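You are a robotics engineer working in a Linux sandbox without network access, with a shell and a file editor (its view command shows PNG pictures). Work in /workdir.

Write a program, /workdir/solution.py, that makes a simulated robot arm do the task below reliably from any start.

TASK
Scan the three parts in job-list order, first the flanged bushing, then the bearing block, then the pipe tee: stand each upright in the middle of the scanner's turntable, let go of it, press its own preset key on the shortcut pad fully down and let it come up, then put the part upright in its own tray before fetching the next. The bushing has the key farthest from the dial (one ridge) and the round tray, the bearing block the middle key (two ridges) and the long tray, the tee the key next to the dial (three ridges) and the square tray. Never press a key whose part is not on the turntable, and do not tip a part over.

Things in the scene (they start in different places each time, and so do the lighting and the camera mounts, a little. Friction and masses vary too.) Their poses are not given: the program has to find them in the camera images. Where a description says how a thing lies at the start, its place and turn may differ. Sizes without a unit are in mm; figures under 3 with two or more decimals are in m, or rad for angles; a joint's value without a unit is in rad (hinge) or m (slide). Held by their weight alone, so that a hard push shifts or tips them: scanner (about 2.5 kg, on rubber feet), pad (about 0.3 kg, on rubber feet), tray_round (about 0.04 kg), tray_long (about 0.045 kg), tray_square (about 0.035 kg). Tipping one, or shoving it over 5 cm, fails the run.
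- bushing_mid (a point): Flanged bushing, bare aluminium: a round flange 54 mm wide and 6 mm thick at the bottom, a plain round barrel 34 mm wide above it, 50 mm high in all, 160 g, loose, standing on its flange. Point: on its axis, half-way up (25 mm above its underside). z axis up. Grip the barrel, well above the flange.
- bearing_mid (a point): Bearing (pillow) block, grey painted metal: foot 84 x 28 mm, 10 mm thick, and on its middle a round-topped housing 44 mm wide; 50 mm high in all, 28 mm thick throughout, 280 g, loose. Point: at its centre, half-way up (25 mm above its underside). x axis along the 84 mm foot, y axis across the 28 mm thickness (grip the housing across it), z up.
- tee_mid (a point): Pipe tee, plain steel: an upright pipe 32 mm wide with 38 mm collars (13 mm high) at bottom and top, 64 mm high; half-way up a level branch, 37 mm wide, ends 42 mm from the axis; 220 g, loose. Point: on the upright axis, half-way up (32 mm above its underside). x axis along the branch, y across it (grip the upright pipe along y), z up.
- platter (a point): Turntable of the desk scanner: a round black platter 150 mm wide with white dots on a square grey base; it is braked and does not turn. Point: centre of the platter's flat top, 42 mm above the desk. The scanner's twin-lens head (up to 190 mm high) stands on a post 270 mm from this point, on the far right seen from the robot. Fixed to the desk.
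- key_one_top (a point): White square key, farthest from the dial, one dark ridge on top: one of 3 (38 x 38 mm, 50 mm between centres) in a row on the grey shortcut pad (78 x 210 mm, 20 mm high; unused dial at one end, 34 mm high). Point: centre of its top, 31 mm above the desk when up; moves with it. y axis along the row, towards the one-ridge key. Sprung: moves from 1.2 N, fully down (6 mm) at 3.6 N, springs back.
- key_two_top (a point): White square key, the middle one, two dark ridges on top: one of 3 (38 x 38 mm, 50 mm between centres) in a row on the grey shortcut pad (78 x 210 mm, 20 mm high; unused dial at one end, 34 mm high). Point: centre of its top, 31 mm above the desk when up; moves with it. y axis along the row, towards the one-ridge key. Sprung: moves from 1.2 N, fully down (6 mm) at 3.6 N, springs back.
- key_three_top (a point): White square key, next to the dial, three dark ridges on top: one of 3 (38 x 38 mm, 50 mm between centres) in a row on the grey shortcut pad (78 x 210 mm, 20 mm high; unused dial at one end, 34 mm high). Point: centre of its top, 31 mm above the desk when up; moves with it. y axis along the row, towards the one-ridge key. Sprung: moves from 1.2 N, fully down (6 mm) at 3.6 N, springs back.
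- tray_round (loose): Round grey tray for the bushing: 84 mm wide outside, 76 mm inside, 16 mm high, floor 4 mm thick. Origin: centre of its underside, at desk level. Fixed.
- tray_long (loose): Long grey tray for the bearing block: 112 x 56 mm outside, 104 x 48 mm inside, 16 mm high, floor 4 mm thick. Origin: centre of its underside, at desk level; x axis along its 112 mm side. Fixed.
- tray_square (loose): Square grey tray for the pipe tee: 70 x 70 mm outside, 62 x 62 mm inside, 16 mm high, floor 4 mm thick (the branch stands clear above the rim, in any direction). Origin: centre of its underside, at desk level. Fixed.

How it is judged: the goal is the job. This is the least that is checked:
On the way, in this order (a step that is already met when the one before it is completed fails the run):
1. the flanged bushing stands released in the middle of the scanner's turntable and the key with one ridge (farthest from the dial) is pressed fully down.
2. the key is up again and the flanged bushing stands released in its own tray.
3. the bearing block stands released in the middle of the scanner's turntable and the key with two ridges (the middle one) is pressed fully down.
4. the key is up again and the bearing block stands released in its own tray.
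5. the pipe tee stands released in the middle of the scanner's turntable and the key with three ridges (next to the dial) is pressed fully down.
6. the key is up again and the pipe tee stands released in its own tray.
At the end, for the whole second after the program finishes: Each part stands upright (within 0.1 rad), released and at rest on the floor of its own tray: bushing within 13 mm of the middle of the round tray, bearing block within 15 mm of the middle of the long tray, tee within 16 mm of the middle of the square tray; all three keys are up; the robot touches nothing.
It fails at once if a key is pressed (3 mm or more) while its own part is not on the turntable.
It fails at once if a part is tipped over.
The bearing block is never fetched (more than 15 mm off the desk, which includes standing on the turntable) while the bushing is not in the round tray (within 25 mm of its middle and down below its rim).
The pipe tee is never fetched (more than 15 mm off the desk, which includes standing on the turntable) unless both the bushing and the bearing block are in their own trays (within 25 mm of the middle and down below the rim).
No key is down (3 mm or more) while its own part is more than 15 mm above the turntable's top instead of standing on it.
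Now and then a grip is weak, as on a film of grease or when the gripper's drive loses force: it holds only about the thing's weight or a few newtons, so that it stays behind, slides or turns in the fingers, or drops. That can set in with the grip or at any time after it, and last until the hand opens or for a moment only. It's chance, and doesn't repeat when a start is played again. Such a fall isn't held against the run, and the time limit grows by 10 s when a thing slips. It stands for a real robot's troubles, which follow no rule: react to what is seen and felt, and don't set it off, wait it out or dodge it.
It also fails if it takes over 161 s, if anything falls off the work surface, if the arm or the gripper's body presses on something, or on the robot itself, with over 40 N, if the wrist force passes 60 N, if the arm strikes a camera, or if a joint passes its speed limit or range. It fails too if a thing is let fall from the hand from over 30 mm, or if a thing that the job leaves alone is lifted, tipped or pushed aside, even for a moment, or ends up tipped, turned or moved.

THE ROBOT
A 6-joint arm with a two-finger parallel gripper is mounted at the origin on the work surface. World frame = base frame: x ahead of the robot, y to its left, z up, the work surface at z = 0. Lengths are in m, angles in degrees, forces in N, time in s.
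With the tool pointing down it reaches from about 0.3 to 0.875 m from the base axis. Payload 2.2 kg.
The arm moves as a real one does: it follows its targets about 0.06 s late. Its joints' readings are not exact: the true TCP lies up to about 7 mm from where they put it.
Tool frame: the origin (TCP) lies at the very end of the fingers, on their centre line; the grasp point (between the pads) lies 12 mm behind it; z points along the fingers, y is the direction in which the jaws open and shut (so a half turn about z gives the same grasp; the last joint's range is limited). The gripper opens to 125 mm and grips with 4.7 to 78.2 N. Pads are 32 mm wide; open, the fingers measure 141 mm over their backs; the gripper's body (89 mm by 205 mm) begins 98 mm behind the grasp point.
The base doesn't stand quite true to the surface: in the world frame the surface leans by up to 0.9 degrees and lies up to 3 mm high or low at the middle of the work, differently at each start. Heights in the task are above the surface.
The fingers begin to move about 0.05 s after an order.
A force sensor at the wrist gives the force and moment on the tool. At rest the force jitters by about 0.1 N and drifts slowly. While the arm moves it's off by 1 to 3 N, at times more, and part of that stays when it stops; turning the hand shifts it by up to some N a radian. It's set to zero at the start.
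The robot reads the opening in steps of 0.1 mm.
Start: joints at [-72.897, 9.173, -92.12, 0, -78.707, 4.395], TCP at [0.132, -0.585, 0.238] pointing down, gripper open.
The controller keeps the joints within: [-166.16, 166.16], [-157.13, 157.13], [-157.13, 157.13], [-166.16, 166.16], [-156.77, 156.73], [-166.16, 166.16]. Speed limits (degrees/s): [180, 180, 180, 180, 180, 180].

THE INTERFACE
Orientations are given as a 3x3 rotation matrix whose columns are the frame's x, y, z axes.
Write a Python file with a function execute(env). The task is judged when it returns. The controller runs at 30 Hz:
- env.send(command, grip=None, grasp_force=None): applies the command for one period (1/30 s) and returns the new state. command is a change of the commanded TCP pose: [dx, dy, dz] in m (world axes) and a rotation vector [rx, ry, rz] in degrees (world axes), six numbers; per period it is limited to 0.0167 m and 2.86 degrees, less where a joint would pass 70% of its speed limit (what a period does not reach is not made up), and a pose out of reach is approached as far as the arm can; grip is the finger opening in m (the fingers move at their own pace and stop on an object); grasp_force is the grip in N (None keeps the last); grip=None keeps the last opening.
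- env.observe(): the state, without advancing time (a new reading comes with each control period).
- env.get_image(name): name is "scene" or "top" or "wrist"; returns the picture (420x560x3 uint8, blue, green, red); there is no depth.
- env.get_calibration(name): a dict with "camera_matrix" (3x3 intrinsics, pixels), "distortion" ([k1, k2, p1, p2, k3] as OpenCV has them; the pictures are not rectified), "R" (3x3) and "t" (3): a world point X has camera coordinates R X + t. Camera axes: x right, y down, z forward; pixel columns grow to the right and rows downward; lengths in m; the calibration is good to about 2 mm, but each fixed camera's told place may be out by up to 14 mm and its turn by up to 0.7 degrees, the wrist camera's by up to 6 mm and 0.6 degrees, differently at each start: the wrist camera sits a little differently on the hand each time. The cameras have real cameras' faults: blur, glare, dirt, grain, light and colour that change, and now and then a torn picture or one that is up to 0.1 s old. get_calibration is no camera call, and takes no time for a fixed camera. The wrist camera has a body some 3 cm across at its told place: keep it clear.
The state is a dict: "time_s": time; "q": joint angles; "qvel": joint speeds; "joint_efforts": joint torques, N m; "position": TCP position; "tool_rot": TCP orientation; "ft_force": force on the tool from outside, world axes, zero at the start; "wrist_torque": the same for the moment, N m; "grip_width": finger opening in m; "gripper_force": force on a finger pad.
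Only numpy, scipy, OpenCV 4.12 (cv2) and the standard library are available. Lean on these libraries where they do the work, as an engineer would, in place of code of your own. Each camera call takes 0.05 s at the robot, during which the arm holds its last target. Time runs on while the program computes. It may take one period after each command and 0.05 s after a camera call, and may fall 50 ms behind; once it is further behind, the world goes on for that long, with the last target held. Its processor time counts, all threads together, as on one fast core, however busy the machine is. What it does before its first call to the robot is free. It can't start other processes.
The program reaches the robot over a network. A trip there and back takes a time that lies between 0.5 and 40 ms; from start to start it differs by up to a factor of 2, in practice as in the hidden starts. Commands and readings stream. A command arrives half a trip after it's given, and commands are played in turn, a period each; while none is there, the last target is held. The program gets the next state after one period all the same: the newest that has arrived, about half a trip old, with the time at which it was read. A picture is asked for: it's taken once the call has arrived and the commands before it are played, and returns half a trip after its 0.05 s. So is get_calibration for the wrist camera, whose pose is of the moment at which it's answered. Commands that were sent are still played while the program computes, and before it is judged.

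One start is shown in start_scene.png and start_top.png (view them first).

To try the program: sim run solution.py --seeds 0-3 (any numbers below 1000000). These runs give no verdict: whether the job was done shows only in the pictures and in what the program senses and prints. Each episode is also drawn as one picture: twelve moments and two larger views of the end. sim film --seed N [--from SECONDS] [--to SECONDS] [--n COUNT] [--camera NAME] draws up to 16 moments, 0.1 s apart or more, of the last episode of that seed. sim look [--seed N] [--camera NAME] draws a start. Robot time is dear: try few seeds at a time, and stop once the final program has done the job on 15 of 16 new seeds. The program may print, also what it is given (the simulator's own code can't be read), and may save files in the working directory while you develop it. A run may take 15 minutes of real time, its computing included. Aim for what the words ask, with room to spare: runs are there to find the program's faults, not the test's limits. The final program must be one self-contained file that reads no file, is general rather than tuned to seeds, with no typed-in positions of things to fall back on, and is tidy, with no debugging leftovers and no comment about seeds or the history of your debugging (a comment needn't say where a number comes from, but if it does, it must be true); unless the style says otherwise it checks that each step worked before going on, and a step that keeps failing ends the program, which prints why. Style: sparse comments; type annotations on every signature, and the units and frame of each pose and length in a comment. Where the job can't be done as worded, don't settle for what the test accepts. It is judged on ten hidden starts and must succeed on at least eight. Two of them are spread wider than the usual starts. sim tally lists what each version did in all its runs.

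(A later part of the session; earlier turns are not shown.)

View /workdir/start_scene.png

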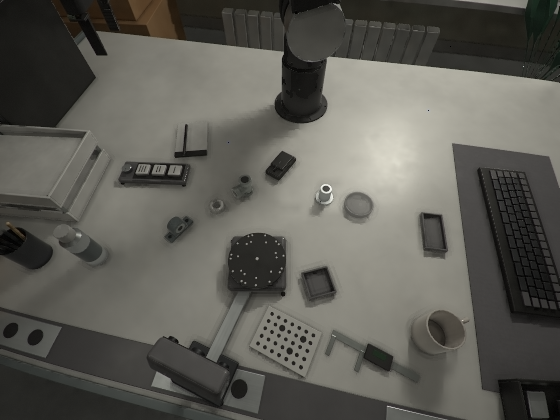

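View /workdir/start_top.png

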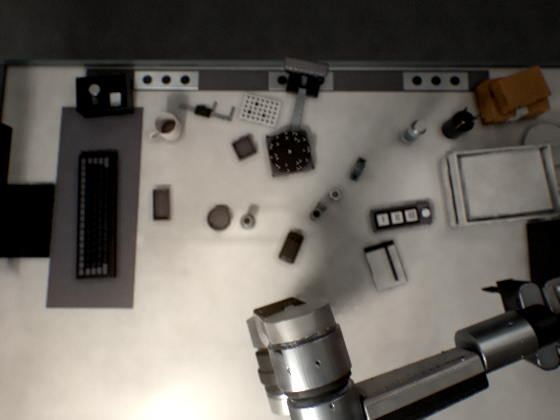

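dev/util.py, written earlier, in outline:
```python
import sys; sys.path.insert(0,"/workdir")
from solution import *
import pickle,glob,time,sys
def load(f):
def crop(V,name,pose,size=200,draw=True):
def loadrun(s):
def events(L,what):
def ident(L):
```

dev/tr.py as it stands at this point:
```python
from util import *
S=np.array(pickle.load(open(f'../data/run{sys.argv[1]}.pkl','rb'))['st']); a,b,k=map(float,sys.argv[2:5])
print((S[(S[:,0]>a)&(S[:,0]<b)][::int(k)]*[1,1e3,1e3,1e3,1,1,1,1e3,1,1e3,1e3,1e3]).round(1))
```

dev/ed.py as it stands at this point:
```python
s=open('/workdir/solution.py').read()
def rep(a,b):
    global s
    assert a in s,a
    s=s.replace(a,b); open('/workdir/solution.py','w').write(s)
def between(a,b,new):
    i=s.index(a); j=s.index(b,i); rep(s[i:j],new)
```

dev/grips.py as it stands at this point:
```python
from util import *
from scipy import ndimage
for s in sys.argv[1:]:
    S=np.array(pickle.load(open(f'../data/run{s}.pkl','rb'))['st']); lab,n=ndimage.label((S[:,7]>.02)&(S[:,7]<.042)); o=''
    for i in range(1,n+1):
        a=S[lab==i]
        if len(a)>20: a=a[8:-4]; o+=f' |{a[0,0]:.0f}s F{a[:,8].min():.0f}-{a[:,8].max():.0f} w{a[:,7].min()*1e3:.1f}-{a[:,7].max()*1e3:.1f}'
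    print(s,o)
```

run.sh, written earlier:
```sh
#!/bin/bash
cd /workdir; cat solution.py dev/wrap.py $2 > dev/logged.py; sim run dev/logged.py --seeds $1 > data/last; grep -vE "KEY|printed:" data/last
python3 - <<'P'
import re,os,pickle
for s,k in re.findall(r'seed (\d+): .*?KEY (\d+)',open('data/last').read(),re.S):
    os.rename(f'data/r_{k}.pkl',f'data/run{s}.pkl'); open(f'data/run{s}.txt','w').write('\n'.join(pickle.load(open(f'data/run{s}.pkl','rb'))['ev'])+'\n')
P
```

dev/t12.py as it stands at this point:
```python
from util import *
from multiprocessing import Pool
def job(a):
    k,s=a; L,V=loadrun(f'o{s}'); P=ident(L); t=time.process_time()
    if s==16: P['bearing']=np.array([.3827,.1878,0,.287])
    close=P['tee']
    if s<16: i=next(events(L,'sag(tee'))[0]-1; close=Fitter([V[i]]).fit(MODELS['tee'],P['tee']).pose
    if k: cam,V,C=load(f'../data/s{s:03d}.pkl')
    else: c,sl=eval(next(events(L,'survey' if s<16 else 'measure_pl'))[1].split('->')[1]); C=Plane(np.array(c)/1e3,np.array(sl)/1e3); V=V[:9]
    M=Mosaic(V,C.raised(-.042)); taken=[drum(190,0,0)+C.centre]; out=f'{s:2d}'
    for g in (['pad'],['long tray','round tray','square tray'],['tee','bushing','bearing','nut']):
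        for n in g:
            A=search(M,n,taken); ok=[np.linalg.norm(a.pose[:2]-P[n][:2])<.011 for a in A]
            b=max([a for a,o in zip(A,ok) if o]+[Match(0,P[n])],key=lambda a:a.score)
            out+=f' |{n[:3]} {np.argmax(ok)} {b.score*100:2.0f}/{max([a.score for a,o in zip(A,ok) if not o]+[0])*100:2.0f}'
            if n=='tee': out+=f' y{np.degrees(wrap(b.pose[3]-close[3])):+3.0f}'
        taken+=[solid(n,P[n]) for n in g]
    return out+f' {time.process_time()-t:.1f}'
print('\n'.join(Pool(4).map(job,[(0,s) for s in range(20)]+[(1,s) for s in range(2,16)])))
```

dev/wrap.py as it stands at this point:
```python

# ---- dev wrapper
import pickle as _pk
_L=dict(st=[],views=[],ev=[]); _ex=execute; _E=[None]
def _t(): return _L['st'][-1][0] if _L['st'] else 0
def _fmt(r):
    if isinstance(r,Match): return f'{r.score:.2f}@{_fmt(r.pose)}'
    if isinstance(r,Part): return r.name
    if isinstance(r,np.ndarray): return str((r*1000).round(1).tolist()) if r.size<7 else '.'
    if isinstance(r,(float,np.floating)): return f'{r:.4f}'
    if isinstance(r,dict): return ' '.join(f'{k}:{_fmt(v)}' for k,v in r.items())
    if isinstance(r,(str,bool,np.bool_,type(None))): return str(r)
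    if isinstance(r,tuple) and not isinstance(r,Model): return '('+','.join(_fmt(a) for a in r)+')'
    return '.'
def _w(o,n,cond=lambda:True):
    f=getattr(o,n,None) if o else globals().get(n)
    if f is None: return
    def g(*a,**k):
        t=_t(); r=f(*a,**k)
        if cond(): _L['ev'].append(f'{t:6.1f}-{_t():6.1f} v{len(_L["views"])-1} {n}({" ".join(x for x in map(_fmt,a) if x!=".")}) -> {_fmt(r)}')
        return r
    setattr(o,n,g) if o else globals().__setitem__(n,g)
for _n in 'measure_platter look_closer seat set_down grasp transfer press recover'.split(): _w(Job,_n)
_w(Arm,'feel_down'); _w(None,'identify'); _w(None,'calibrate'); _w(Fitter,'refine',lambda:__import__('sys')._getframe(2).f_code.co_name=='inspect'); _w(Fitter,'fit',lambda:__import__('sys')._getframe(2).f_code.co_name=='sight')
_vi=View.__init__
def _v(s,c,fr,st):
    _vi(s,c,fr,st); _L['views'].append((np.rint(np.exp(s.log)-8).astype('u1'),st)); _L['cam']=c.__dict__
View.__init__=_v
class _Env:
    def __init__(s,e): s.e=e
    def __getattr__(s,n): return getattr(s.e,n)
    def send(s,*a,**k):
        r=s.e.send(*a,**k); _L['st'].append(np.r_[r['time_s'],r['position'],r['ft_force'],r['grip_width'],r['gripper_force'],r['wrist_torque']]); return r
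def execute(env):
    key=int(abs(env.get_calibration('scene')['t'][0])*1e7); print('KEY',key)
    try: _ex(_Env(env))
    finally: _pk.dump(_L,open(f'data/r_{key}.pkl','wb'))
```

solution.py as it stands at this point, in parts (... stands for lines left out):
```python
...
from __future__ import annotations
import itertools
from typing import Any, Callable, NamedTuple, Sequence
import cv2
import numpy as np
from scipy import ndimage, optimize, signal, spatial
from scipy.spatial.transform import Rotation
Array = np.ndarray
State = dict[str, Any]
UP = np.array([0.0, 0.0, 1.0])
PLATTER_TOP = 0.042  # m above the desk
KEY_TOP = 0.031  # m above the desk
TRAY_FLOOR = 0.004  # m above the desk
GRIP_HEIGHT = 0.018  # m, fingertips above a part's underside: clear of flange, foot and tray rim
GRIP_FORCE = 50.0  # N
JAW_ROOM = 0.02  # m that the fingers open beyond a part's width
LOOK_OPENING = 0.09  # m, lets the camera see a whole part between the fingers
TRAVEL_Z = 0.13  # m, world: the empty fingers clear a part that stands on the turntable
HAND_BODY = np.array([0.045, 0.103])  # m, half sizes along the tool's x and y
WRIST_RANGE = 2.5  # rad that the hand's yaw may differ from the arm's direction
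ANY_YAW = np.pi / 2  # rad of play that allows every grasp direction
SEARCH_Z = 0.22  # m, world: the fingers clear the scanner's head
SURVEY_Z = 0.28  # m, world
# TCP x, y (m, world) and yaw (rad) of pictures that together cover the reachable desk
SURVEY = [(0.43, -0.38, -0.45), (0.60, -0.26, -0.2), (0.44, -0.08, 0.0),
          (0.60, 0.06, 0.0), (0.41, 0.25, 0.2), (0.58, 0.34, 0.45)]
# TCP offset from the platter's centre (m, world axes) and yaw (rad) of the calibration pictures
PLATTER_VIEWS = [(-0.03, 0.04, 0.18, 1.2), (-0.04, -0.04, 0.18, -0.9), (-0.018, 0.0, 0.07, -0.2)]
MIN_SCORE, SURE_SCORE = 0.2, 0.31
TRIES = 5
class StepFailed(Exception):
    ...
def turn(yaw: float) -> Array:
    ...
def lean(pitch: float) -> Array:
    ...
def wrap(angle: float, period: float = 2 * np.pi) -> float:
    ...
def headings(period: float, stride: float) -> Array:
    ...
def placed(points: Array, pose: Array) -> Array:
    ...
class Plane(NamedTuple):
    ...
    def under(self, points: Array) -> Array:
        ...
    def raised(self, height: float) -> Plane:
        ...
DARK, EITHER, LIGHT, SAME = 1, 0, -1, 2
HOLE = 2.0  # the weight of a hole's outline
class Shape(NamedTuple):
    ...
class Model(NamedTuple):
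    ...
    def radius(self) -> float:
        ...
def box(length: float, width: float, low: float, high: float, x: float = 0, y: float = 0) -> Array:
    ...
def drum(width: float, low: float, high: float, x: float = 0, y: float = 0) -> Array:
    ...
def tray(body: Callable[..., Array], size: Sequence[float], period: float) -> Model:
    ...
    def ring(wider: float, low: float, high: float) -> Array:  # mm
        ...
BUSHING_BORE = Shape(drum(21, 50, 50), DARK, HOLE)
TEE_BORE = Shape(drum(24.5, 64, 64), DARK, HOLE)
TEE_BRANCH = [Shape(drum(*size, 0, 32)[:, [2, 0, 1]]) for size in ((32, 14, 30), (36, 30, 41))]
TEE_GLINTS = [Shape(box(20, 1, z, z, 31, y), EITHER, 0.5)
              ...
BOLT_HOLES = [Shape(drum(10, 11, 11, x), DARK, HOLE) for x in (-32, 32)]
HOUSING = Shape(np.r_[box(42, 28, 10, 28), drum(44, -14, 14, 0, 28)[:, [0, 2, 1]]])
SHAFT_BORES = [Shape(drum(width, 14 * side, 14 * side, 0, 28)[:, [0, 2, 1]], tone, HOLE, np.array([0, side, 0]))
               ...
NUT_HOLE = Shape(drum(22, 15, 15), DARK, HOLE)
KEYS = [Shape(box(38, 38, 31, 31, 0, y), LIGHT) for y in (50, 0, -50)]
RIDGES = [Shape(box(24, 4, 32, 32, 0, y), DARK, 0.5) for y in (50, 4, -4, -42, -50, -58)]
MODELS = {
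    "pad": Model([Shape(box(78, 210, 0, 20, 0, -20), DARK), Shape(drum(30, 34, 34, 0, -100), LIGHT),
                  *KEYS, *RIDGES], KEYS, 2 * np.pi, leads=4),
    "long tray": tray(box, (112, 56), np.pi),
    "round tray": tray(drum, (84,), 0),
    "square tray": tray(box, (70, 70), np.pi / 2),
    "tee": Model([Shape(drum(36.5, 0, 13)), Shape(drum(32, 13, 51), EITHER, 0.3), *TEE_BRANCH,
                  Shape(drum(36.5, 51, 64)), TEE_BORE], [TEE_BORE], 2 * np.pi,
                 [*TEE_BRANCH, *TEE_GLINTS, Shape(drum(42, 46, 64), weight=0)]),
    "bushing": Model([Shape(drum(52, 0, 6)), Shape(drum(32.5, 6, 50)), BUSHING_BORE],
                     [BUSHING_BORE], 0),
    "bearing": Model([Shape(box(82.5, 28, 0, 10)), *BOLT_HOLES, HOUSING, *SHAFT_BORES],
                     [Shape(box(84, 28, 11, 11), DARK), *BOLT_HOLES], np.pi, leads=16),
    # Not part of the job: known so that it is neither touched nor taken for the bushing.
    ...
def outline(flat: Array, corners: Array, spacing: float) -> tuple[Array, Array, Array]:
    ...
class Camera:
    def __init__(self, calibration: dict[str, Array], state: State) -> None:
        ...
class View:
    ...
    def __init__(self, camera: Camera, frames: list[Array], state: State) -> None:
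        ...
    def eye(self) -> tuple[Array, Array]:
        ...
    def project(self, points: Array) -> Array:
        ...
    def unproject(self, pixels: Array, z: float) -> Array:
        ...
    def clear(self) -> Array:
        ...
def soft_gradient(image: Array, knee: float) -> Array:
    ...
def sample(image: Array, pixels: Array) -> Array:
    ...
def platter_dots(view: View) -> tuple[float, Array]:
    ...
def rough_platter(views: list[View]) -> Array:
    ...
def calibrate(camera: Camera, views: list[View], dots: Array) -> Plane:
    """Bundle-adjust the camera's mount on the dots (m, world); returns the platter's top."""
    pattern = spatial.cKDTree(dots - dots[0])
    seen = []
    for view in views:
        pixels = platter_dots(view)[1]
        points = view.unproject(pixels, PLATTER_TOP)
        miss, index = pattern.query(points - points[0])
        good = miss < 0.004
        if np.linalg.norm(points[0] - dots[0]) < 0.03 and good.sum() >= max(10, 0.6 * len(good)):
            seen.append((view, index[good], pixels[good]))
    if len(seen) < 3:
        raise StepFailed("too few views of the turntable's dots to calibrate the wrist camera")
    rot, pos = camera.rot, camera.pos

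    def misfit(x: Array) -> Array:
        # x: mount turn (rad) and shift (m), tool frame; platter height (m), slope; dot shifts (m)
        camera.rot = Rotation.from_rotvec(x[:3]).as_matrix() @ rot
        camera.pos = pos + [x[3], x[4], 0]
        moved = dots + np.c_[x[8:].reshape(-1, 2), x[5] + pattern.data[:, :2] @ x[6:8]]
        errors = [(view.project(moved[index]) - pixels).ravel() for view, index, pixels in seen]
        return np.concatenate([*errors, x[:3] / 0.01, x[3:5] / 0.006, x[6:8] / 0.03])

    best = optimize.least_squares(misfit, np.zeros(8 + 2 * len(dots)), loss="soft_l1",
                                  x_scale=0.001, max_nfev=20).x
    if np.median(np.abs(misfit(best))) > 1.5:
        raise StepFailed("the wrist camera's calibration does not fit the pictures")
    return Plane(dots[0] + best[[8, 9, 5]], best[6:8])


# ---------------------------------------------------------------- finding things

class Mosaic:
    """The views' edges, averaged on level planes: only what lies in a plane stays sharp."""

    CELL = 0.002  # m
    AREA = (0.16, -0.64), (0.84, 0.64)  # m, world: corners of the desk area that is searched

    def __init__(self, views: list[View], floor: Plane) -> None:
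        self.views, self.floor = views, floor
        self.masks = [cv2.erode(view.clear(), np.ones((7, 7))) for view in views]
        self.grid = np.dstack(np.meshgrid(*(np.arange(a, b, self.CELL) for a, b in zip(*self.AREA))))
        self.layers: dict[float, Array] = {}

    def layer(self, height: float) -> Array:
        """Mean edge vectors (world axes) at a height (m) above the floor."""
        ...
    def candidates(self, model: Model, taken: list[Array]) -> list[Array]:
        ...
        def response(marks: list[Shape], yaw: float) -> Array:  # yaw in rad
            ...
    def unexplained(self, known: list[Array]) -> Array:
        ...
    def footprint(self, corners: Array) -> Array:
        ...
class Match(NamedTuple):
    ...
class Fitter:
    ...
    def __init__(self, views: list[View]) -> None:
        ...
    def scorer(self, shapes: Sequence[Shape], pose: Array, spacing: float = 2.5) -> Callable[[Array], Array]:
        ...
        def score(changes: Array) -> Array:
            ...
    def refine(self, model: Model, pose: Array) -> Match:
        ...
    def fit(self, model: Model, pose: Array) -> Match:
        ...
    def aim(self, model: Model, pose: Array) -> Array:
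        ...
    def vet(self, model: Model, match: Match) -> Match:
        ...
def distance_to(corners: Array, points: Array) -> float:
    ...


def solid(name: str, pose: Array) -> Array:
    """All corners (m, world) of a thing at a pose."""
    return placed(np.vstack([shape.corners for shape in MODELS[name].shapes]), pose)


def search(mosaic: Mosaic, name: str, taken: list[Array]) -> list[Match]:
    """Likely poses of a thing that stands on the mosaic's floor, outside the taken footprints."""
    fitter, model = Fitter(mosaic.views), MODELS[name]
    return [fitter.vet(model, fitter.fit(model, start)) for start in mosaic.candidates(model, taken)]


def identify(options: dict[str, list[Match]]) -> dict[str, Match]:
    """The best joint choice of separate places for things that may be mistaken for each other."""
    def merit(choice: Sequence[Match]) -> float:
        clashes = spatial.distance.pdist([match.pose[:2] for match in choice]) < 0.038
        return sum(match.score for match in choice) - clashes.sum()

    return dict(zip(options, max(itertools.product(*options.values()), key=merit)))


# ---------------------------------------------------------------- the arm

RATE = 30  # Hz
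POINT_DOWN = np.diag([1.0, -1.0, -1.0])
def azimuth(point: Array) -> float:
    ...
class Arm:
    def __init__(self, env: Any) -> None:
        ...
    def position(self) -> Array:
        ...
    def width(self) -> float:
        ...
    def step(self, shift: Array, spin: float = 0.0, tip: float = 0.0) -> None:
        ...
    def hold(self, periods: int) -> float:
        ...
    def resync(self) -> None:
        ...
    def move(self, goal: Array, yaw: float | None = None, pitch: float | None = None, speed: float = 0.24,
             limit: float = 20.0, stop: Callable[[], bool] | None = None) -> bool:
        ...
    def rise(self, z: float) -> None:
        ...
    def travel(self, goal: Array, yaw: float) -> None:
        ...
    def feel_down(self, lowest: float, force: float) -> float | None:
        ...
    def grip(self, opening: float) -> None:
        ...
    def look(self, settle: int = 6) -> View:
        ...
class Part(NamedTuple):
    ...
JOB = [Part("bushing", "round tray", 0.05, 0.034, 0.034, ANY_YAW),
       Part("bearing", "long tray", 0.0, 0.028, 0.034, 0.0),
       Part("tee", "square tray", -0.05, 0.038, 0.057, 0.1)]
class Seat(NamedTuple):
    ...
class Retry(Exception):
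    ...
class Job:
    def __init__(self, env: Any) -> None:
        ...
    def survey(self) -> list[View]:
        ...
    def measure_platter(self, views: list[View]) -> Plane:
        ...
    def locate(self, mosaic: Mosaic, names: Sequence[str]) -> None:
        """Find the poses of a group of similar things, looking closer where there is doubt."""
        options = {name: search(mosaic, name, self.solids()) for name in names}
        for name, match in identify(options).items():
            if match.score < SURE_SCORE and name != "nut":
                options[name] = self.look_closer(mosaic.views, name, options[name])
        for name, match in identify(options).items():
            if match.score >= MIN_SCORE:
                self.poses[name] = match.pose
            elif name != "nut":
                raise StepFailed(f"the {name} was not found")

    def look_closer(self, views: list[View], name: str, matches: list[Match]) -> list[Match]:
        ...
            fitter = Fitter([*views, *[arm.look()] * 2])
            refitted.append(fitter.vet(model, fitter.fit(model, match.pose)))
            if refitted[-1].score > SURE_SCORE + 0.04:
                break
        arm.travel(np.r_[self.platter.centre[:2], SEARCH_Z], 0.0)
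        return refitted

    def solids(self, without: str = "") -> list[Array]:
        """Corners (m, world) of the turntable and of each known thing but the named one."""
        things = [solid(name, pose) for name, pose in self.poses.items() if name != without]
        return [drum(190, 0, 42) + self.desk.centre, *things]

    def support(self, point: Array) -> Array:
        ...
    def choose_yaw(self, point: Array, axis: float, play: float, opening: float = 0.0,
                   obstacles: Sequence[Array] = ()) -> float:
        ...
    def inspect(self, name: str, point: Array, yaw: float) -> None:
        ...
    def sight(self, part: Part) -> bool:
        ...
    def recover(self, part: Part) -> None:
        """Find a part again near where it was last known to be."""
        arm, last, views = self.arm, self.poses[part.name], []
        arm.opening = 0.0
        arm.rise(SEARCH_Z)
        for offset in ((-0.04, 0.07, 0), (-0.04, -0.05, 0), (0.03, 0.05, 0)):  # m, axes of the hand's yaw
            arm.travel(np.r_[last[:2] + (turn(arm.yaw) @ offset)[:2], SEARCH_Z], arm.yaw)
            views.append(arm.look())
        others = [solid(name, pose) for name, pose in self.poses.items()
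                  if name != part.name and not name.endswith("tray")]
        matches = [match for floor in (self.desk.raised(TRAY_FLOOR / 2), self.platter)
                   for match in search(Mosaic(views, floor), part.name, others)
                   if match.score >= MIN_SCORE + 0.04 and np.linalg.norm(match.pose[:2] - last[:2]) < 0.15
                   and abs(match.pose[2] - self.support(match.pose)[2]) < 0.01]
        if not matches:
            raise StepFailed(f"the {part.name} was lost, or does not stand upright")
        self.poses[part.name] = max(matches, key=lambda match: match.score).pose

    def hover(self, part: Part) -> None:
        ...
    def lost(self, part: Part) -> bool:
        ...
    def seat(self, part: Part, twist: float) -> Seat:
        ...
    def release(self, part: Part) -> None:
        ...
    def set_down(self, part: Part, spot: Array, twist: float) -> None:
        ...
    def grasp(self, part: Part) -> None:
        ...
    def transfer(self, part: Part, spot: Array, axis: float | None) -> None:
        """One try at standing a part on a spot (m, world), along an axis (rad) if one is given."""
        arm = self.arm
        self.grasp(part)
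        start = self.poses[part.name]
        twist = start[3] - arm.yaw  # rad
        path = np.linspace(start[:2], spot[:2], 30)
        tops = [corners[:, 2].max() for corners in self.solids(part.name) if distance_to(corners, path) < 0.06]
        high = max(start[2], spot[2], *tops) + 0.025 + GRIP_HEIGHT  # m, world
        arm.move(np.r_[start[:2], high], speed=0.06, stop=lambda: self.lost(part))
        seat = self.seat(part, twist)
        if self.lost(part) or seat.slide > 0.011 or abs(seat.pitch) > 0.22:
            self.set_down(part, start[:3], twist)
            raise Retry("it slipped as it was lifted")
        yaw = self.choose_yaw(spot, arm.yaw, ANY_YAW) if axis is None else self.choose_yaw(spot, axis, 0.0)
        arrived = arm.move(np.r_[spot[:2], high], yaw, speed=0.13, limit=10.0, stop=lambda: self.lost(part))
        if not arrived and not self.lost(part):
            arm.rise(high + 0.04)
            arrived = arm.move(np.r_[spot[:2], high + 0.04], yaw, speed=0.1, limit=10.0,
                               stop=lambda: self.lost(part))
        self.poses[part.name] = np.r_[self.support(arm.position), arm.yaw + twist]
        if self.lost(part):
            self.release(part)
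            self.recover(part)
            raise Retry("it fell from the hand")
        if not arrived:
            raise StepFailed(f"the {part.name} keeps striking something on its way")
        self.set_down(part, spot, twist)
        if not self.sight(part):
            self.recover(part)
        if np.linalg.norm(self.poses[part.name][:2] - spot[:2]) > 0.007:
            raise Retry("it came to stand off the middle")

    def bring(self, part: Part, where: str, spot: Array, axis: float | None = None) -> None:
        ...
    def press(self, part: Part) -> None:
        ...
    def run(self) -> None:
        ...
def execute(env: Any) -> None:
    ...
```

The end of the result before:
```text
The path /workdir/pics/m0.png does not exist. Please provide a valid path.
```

```bash
cd /workdir/dev; python3 -c "
from util import *
L,V=loadrun(22); tile([g[:350] for g,_ in L['views'][30:36]],3,'m1')"; python3 tr.py 22 86.4 88.2 2; grep -B3 -A3 "feel_down(0.05" ../data/run23.txt | head -8;  tail -7 ../data/run23.txt; tail -7 ../data/run21.txt; cd ..; sim film --seed 22 --from 86.4 --to 88 --n 12 --camera wrist; cp $(ls -t pics/part_* | head -1) pics/m0.png
```

View /workdir/pics/m1.png

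View /workdir/pics/m0.png

```text
[[  86.4  463.7  -55.3  103.1   -0.7    1.1   -3.8   27.9   50.   100.    60.2   -5.5]
 [  86.5  474.7  -64.9  102.9    0.4   -0.9   -2.6   27.9   50.    83.9   58.6    4.1]
 [  86.6  486.1  -74.8  102.7   -0.9    0.2   -3.7   27.9   50.    69.6   34.6  -12.5]
 [  86.6  497.7  -84.7  102.4    0.1   -0.2   -3.9   27.9   50.    60.3   22.8   -3.5]
 [  86.7  509.4  -94.5  102.2    0.3   -0.3   -4.4   27.9   50.    42.1   -3.5  -22.4]
 [  86.8  520.5 -103.8  102.4    0.1   -0.5    0.1   29.1    0.    57.5   -5.   -15.5]
 [  86.8  530.7 -112.3  102.8    0.9   -0.3    0.6   29.7    0.    43.6  -54.2   -7.6]
 [  86.9  538.8 -119.5  102.6    0.9   -0.7   -0.2   23.8    0.    14.3  -23.9  -20. ]
 [  87.   545.5 -125.4  102.4    1.3   -0.7   -0.5   17.2    0.    -2.   -26.   -28.5]
 [  87.   550.8 -130.   102.2    1.1   -0.9   -0.    15.5    0.    15.5  -43.8  -44.4]
 [  87.1  553.  -132.5  102.1    1.9   -2.    -0.1   21.3    0.  -145.  -162.6  -22.6]
 [  87.2  551.7 -131.   102.2   -0.6    1.4   -0.2   36.6    0.   214.1   90.9  -11.7]
 [  87.2  551.9 -131.9  103.2   -0.3   -1.     0.2   45.2    0.    -9.4   79.     0.3]
 [  87.3  552.  -131.5  103.5    0.6    0.5   -0.1   47.3    0.   106.5  -28.2  -25.9]
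 [  87.4  551.5 -131.6  103.5   -0.    -0.    -0.1   47.8    0.    38.1   30.5  -19.7]
 [  87.4  551.2 -131.6  103.4    0.4    0.    -0.4   47.9    0.    34.1   24.4  -25.6]
 [  87.5  551.1 -131.2  103.3    0.4    0.1   -0.3   47.9    0.    83.9  -10.6  -26.2]
 [  87.6  551.  -131.4  103.2    0.1   -0.4   -0.3   48.     0.    43.6    4.1  -22.1]
 [  87.6  551.  -131.1  103.3    0.8    0.2   -0.6   48.     0.    75.   -33.8   -6. ]
 [  87.7  549.8 -131.1  104.4    0.7   -0.5   -1.    48.     0.    29.8  -16.6  -18.5]
 [  87.8  548.3 -130.6  107.1   -0.1    0.1   -1.4   48.     0.    68.4   62.5  -12.1]
 [  87.8  548.8 -130.8  112.8   -0.7   -0.4   -0.8   48.     0.    57.    28.7  -24.1]
 [  87.9  550.4 -131.   119.7    0.4   -0.5    0.4   48.     0.    71.5   -9.8   -0.1]
 [  88.   551.4 -131.1  125.7    0.6    0.2    0.2   48.     0.    44.5    8.8  -16. ]
 [  88.   551.8 -131.2  129.5    0.1    0.1    0.5   48.     0.    51.8   11.   -14.7]
 [  88.1  551.7 -131.2  130.9    0.2   -0.     0.2   48.     0.    49.3   -6.4  -14.6]
 [  88.2  551.1 -131.1  130.5    0.1    0.1   -0.6   49.1    0.    59.7   12.1  -14.8]]
  30.3-  35.1 v12 grasp(bushing) -> None
  36.2-  36.5 v13 seat(bushing -0.1800) -> ([0.0, 1.0, -18.0],-0.0000,0.0000)
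  37.8-  38.1 v14 seat(bushing -0.1800) -> ([1.0, 1.0, -38.0],0.0200,0.0000)
  38.4-  38.7 v14 feel_down(0.0565 3.0000) -> 0.0870
  37.8-  40.2 v14 set_down(bushing [588.7, -49.9, 42.5] -0.1800) -> None
  40.6-  40.6 v15 fit([589.8, -49.8, 42.5, -360.0]) -> 0.58@[589.3, -49.8, 42.5, -360.0]
  30.3-  40.6 v15 transfer(bushing [588.7, -49.9, 42.5] None) -> None
--
 104.3- 108.0 v35 grasp(tee) -> None
 108.7- 108.9 v36 seat(tee 6.3732) -> ([1.0, 1.0, -18.0],-0.0000,0.0000)
 112.2- 112.5 v37 seat(tee 6.3732) -> ([-13.1, 1.0, -30.2],0.0140,0.2500)
 113.9- 114.7 v37 feel_down(0.0170 3.0000) -> 0.0357
 112.2- 117.0 v37 set_down(tee [381.0, 309.8, 3.0] 6.3732) -> None
 117.4- 117.4 v38 fit([381.1, 309.5, 3.0, 6213.4]) -> 0.49@[380.3, 308.0, 3.0, 6213.4]
 104.3- 117.4 v38 transfer(tee [381.0, 309.8, 3.0] None) -> None
 123.7- 128.1 v40 grasp(tee) -> None
 128.7- 129.0 v41 seat(tee 3.1416) -> ([0.0, 0.0, -20.0],0.0020,0.0000)
 131.4- 131.7 v42 seat(tee 3.1416) -> ([16.8, 1.0, -31.5],0.0160,-0.3000)
 133.3- 133.8 v42 feel_down(0.0171 3.0000) -> 0.0417
 131.4- 136.2 v42 set_down(tee [385.0, 270.0, 3.1] 3.1416) -> None
 136.6- 136.6 v43 fit([385.3, 270.2, 3.2, 2722.7]) -> 0.51@[381.3, 266.7, 3.2, 2722.7]
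 123.7- 136.6 v43 transfer(tee [385.0, 270.0, 3.1] None) -> None
picture: /workdir/pics/part_2_22.png
```

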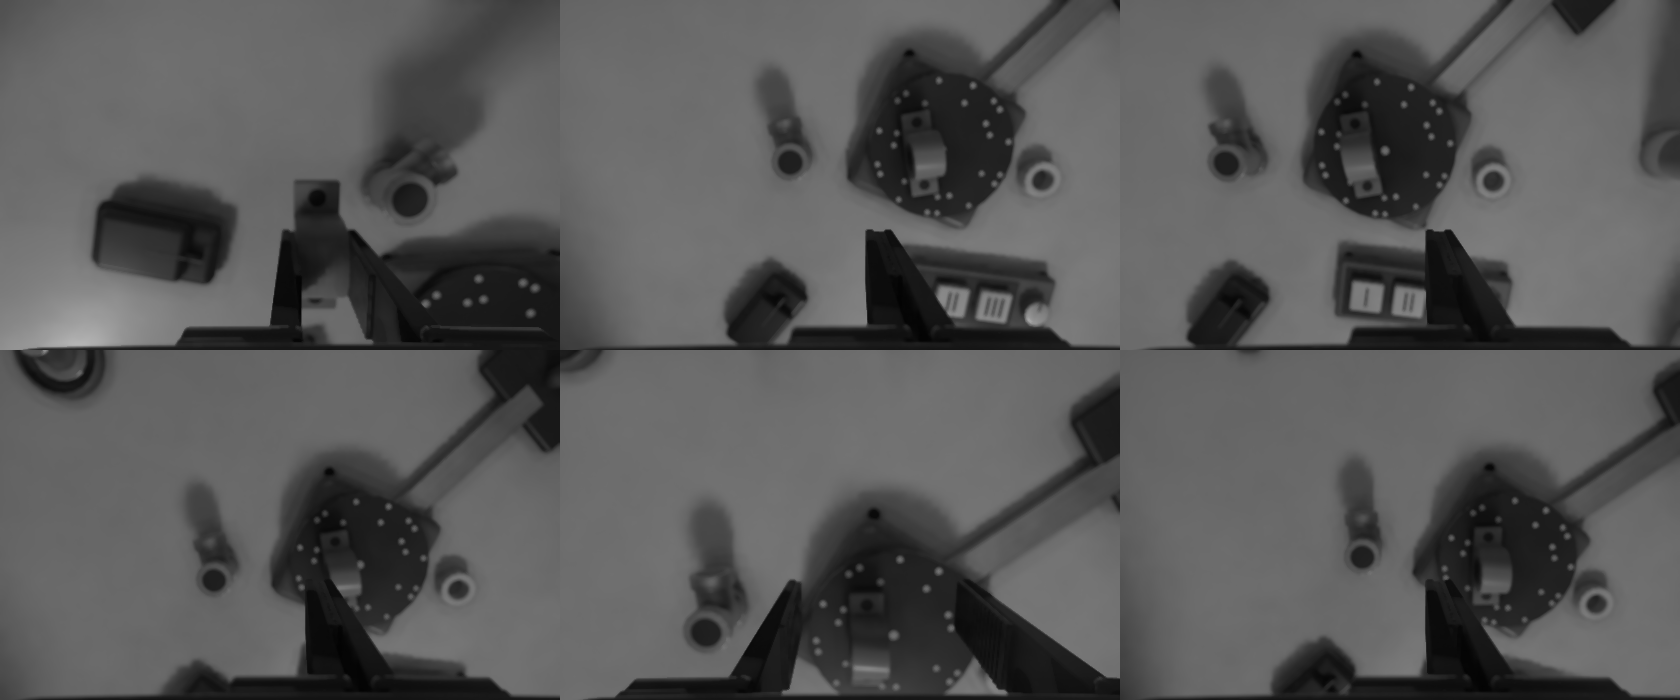

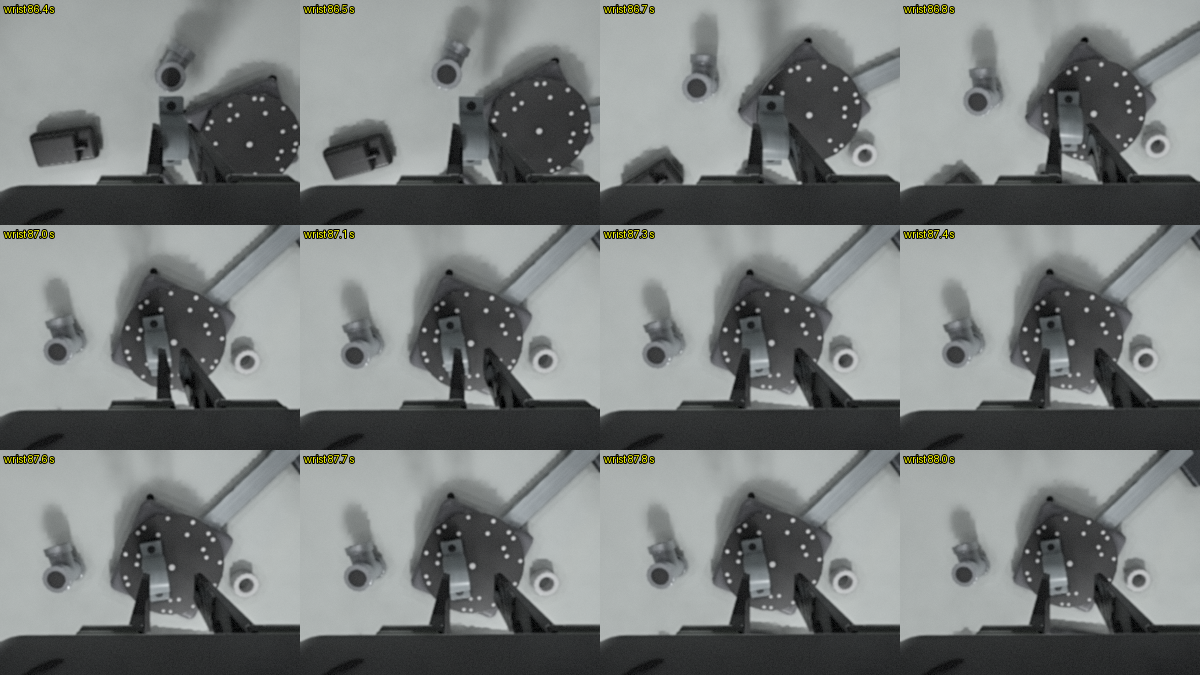

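```bash
cd /workdir/dev; python3 - <<'E'
from ed import *
rep('''    AREA = (0.16, -0.64), (0.84, 0.64)  # m, world: corners of the desk area that is searched
''','')
rep("SEARCH_Z = ","DESK_AREA = np.array([(0.16, -0.64), (0.84, 0.64)])  # m, world: corners of what is searched\nSEARCH_Z = ")
rep('''floor: Plane) -> None:
        self.views, self.floor = views, floor
''','''floor: Plane, area: Array = DESK_AREA) -> None:
        self.views, self.floor = views, floor
        self.area = area  # m, world: the lowest and the highest x and y
''')
rep("self.AREA","self.area")
between("def search(","\n\ndef identify",'''def search(mosaic: Mosaic, model: Model, taken: list[Array]) -> list[Match]:
    """Likely poses of a thing on the mosaic's floor, outside the taken footprints (m, world)."""
    fitter = Fitter(mosaic.views)
    matches = [fitter.vet(model, fitter.fit(model, start)) for start in mosaic.candidates(model, taken)]
    return sorted(matches, key=lambda match: -match.score)
''')
between("        options = {name: search","    def solids",'''        options = {name: search(mosaic, MODELS[name], self.solids()) for name in names}
        for name, rank in itertools.product(names, range(3)):
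            if name != "nut" and identify(options)[name].score < SURE_SCORE:
                options[name][rank] = self.look_closer(mosaic.views, MODELS[name], options[name][rank].pose)
        for name, match in identify(options).items():
            if match.score >= MIN_SCORE:
                self.poses[name] = match.pose
            elif name != "nut":
                raise StepFailed(f"the {name} was not found")

    def look_closer(self, views: list[View], model: Model, pose: Array) -> Match:
        """Refit a pose with one more picture, taken above it, which counts double."""
        reach = np.linalg.norm(pose[:2])  # m
        station = pose[:2] * np.clip(reach - 0.04, 0.33, 0.66) / reach  # m, world
        self.arm.rise(SEARCH_Z)
        self.arm.travel(np.r_[station, SEARCH_Z], azimuth(station) / 2)
        close = self.arm.look()
        fitter = Fitter([*views, close, close])
        return fitter.vet(model, fitter.fit(model, pose))

''')
rep("itertools.product(*options.values())","itertools.product(*(found[:4] for found in options.values()))")
between("        matches = [match for floor in","        if not matches",'''        model, area = MODELS[part.name], last[:2] + [[-0.16], [0.16]]  # m, world
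        # Its holes are dark on any ground, which its outline is not.
        model = model._replace(marks=[mark for mark in model.marks if mark.weight == HOLE])
        matches = [match for floor in (self.desk.raised(TRAY_FLOOR / 2), self.platter)
                   for match in search(Mosaic(views, floor, area), model, others)
                   if match.score >= MIN_SCORE and abs(match.pose[2] - self.support(match.pose)[2]) < 0.01]
''')
rep('''        if self.lost(part) or seat.slide > 0.011 or abs(seat.pitch) > 0.22:
            self.set_down(part, start[:3], twist)
            raise Retry("it slipped as it was lifted")''','''        weak = arm.state["gripper_force"] < 0.7 * GRIP_FORCE
        if weak or seat.slide > 0.011 or abs(seat.pitch) > 0.22:
            self.set_down(part, start[:3], twist)
            raise Retry("the grip was weak or slipped on lifting")''')
E
sed -i 's/search(M,n,taken)/search(M,MODELS[n],taken)/' t12.py; sed -i "s/ _w(None,'identify');/ _w(None,'identify',lambda:'items' in __import__('linecache').getline('dev\/logged.py',__import__('sys')._getframe(2).f_lineno));/" wrap.py
cat > t15.py <<'E'
from util import *
import types
for s,k,last in ((22,0,(.58,-.35)),(22,1,(.551,-.131)),(20,0,(.6,-.27)),(20,1,None),(21,0,None)):
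    L,V=loadrun(s); i,e=list(events(L,'recover'))[k]; part=[p for p in JOB if p.name in e][0]; J=Job.__new__(Job); it=iter(V[i-2:i+1])
    c,sl=eval(next(events(L,'measure_pl'))[1].split('->')[1]); J.platter=Plane(np.array(c)/1e3,np.array(sl)/1e3); J.desk=J.platter.raised(-.042); J.poses=ident(L)
    J.poses[part.name]=np.r_[V[i].tcp-V[i].tool@[.03,-.05,0],0]
    J.arm=types.SimpleNamespace(rise=lambda z:0,travel=lambda *a:0,yaw=0,look=lambda:next(it)); t=time.time(); J.recover(part); p=J.poses[part.name]
    F=Fitter(V[i-2:i+1]); print(s,part.name,p.round(3),round(F.vet(MODELS[part.name],Match(0,p)).score,2),round(time.time()-t,1))
E
OMP_NUM_THREADS=1 python3 t15.py; ./run.sh 24-31 | grep -v drawn; python3 grips.py $(seq 24 31); grep -h identify ../data/run{24..31}.txt | sed -E 's/@\[[^]]*\]//g; s/.*-> //' | paste - - -
```

```text
22 bushing [ 0.585 -0.367 -0.003  0.   ] 0.38 0.2
22 bearing [ 0.544 -0.116  0.038  0.573] 0.54 1.2
20 bushing [ 0.589 -0.309  0.003  0.   ] 0.39 0.2
20 bearing [0.622 0.013 0.041 0.012] 0.41 1.3
21 bushing [ 0.637 -0.304 -0.     0.   ] 0.4 0.2
seed 24: ran (125.96 s, 5.35 s of it while the program computed)
  peaks (forces smoothed over 0.04 s; joint_speed as a share of its limit): {'wrist_N': 13.39, 'joint_speed': 0.5}
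    Taking the bearing to the turntable: the grip was weak or slipped on lifting.
    All three parts are scanned and in their trays.
seed 25: ran (123.54 s, 5.04 s of it while the program computed)
  peaks (forces smoothed over 0.04 s; joint_speed as a share of its limit): {'wrist_N': 14.55, 'joint_speed': 0.56}
    All three parts are scanned and in their trays.
seed 26: ran (131.61 s, 5.41 s of it while the program computed)
  peaks (forces smoothed over 0.04 s; joint_speed as a share of its limit): {'wrist_N': 14.94, 'joint_speed': 0.55}
    Taking the bushing to the round tray: the grip was weak or slipped on lifting.
    All three parts are scanned and in their trays.
seed 27: ran (123.09 s, 5.72 s of it while the program computed)
  peaks (forces smoothed over 0.04 s; joint_speed as a share of its limit): {'wrist_N': 18.74, 'joint_speed': 0.48}
    All three parts are scanned and in their trays.
seed 28: ran (143.25 s, 7.05 s of it while the program computed)
  peaks (forces smoothed over 0.04 s; joint_speed as a share of its limit): {'wrist_N': 12.98, 'joint_speed': 0.52}
    All three parts are scanned and in their trays.
seed 29: ran (139.47 s, 6.52 s of it while the program computed)
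  peaks (forces smoothed over 0.04 s; joint_speed as a share of its limit): {'wrist_N': 13.27, 'joint_speed': 0.55}
    Taking the tee to the square tray: it came to stand off the middle.
    Taking the tee to the square tray: it was not where it was expected.
    All three parts are scanned and in their trays.
seed 30: ran (118.27 s, 5.03 s of it while the program computed)
  peaks (forces smoothed over 0.04 s; joint_speed as a share of its limit): {'wrist_N': 17.35, 'joint_speed': 0.56}
    All three parts are scanned and in their trays.
seed 31: ran (99.26 s, 10.64 s of it while the program computed)
  peaks (forces smoothed over 0.04 s; joint_speed as a share of its limit): {'wrist_N': 14.67, 'joint_speed': 0.53}
    Taking the bearing to the turntable: it was not where it was expected.
    Taking the bearing to the turntable: it was not where it was expected.
    Taking the bearing to the turntable: it was not where it was expected.
    Taking the bearing to the turntable: it was not where it was expected.
    Taking the bearing to the turntable: it was not where it was expected.
    Stopped: the bearing could not be brought to the turntable.
8 run
24  |35s F50-50 w32.7-32.7 |52s F50-50 w32.7-32.7 |65s F10-37 w27.9-28.0 |70s F50-50 w27.9-27.9 |87s F18-50 w27.9-28.0 |101s F50-50 w36.2-36.2 |117s F50-50 w36.2-36.2
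25  |35s F50-50 w32.7-32.7 |53s F50-50 w32.7-32.7 |68s F50-50 w27.9-27.9 |85s F50-50 w27.9-27.9 |98s F50-50 w36.2-36.2 |114s F50-50 w36.2-36.2
26  |41s F50-50 w32.7-32.7 |58s F33-33 w32.9-32.9 |64s F50-50 w32.7-32.7 |78s F50-50 w27.9-27.9 |94s F50-50 w27.9-27.9 |106s F50-50 w36.2-36.2 |123s F50-50 w36.2-36.2
27  |37s F50-50 w32.7-32.7 |53s F50-50 w32.7-32.7 |65s F50-50 w27.9-27.9 |83s F50-50 w27.9-27.9 |97s F50-50 w36.2-36.2 |113s F50-50 w36.2-36.2
28  |60s F50-50 w32.7-32.7 |76s F50-50 w32.7-32.7 |89s F28-50 w27.9-27.9 |106s F50-50 w27.9-27.9 |117s F50-50 w36.2-36.2 |134s F50-50 w36.2-36.2
29  |34s F50-50 w32.7-32.7 |51s F50-50 w32.7-32.8 |62s F50-50 w27.9-27.9 |79s F50-50 w27.9-27.9 |92s F50-50 w36.2-36.2 |110s F50-50 w36.2-36.2 |133s F50-50 w36.2-36.2
30  |35s F9-50 w32.7-33.2 |50s F50-50 w32.7-32.7 |62s F50-50 w27.9-27.9 |78s F44-50 w27.9-27.9 |93s F50-50 w36.2-36.2 |109s F50-50 w36.2-36.2
31  |35s F50-50 w32.7-32.7 |53s F50-50 w32.7-32.7
pad:0.53	round tray:0.41 long tray:0.41 square tray:0.39	nut:0.35 bushing:0.50 bearing:0.42 tee:0.42
pad:0.56	round tray:0.41 long tray:0.41 square tray:0.41	nut:0.48 bushing:0.39 bearing:0.35 tee:0.48
pad:0.53	round tray:0.34 long tray:0.37 square tray:0.37	nut:0.43 bushing:0.38 bearing:0.30 tee:0.39
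pad:0.52	round tray:0.39 long tray:0.39 square tray:0.37	nut:0.40 bushing:0.39 bearing:0.40 tee:0.36
pad:0.45	round tray:0.35 long tray:0.28 square tray:0.31	nut:0.40 bushing:0.40 bearing:0.31 tee:0.28
pad:0.53	round tray:0.40 long tray:0.40 square tray:0.40	nut:0.40 bushing:0.48 bearing:0.44 tee:0.37
pad:0.60	round tray:0.42 long tray:0.38 square tray:0.40	nut:0.45 bushing:0.43 bearing:0.41 tee:0.43
pad:0.53	round tray:0.46 long tray:0.42 square tray:0.41	nut:0.40 bushing:0.45 bearing:0.35 tee:0.38
```

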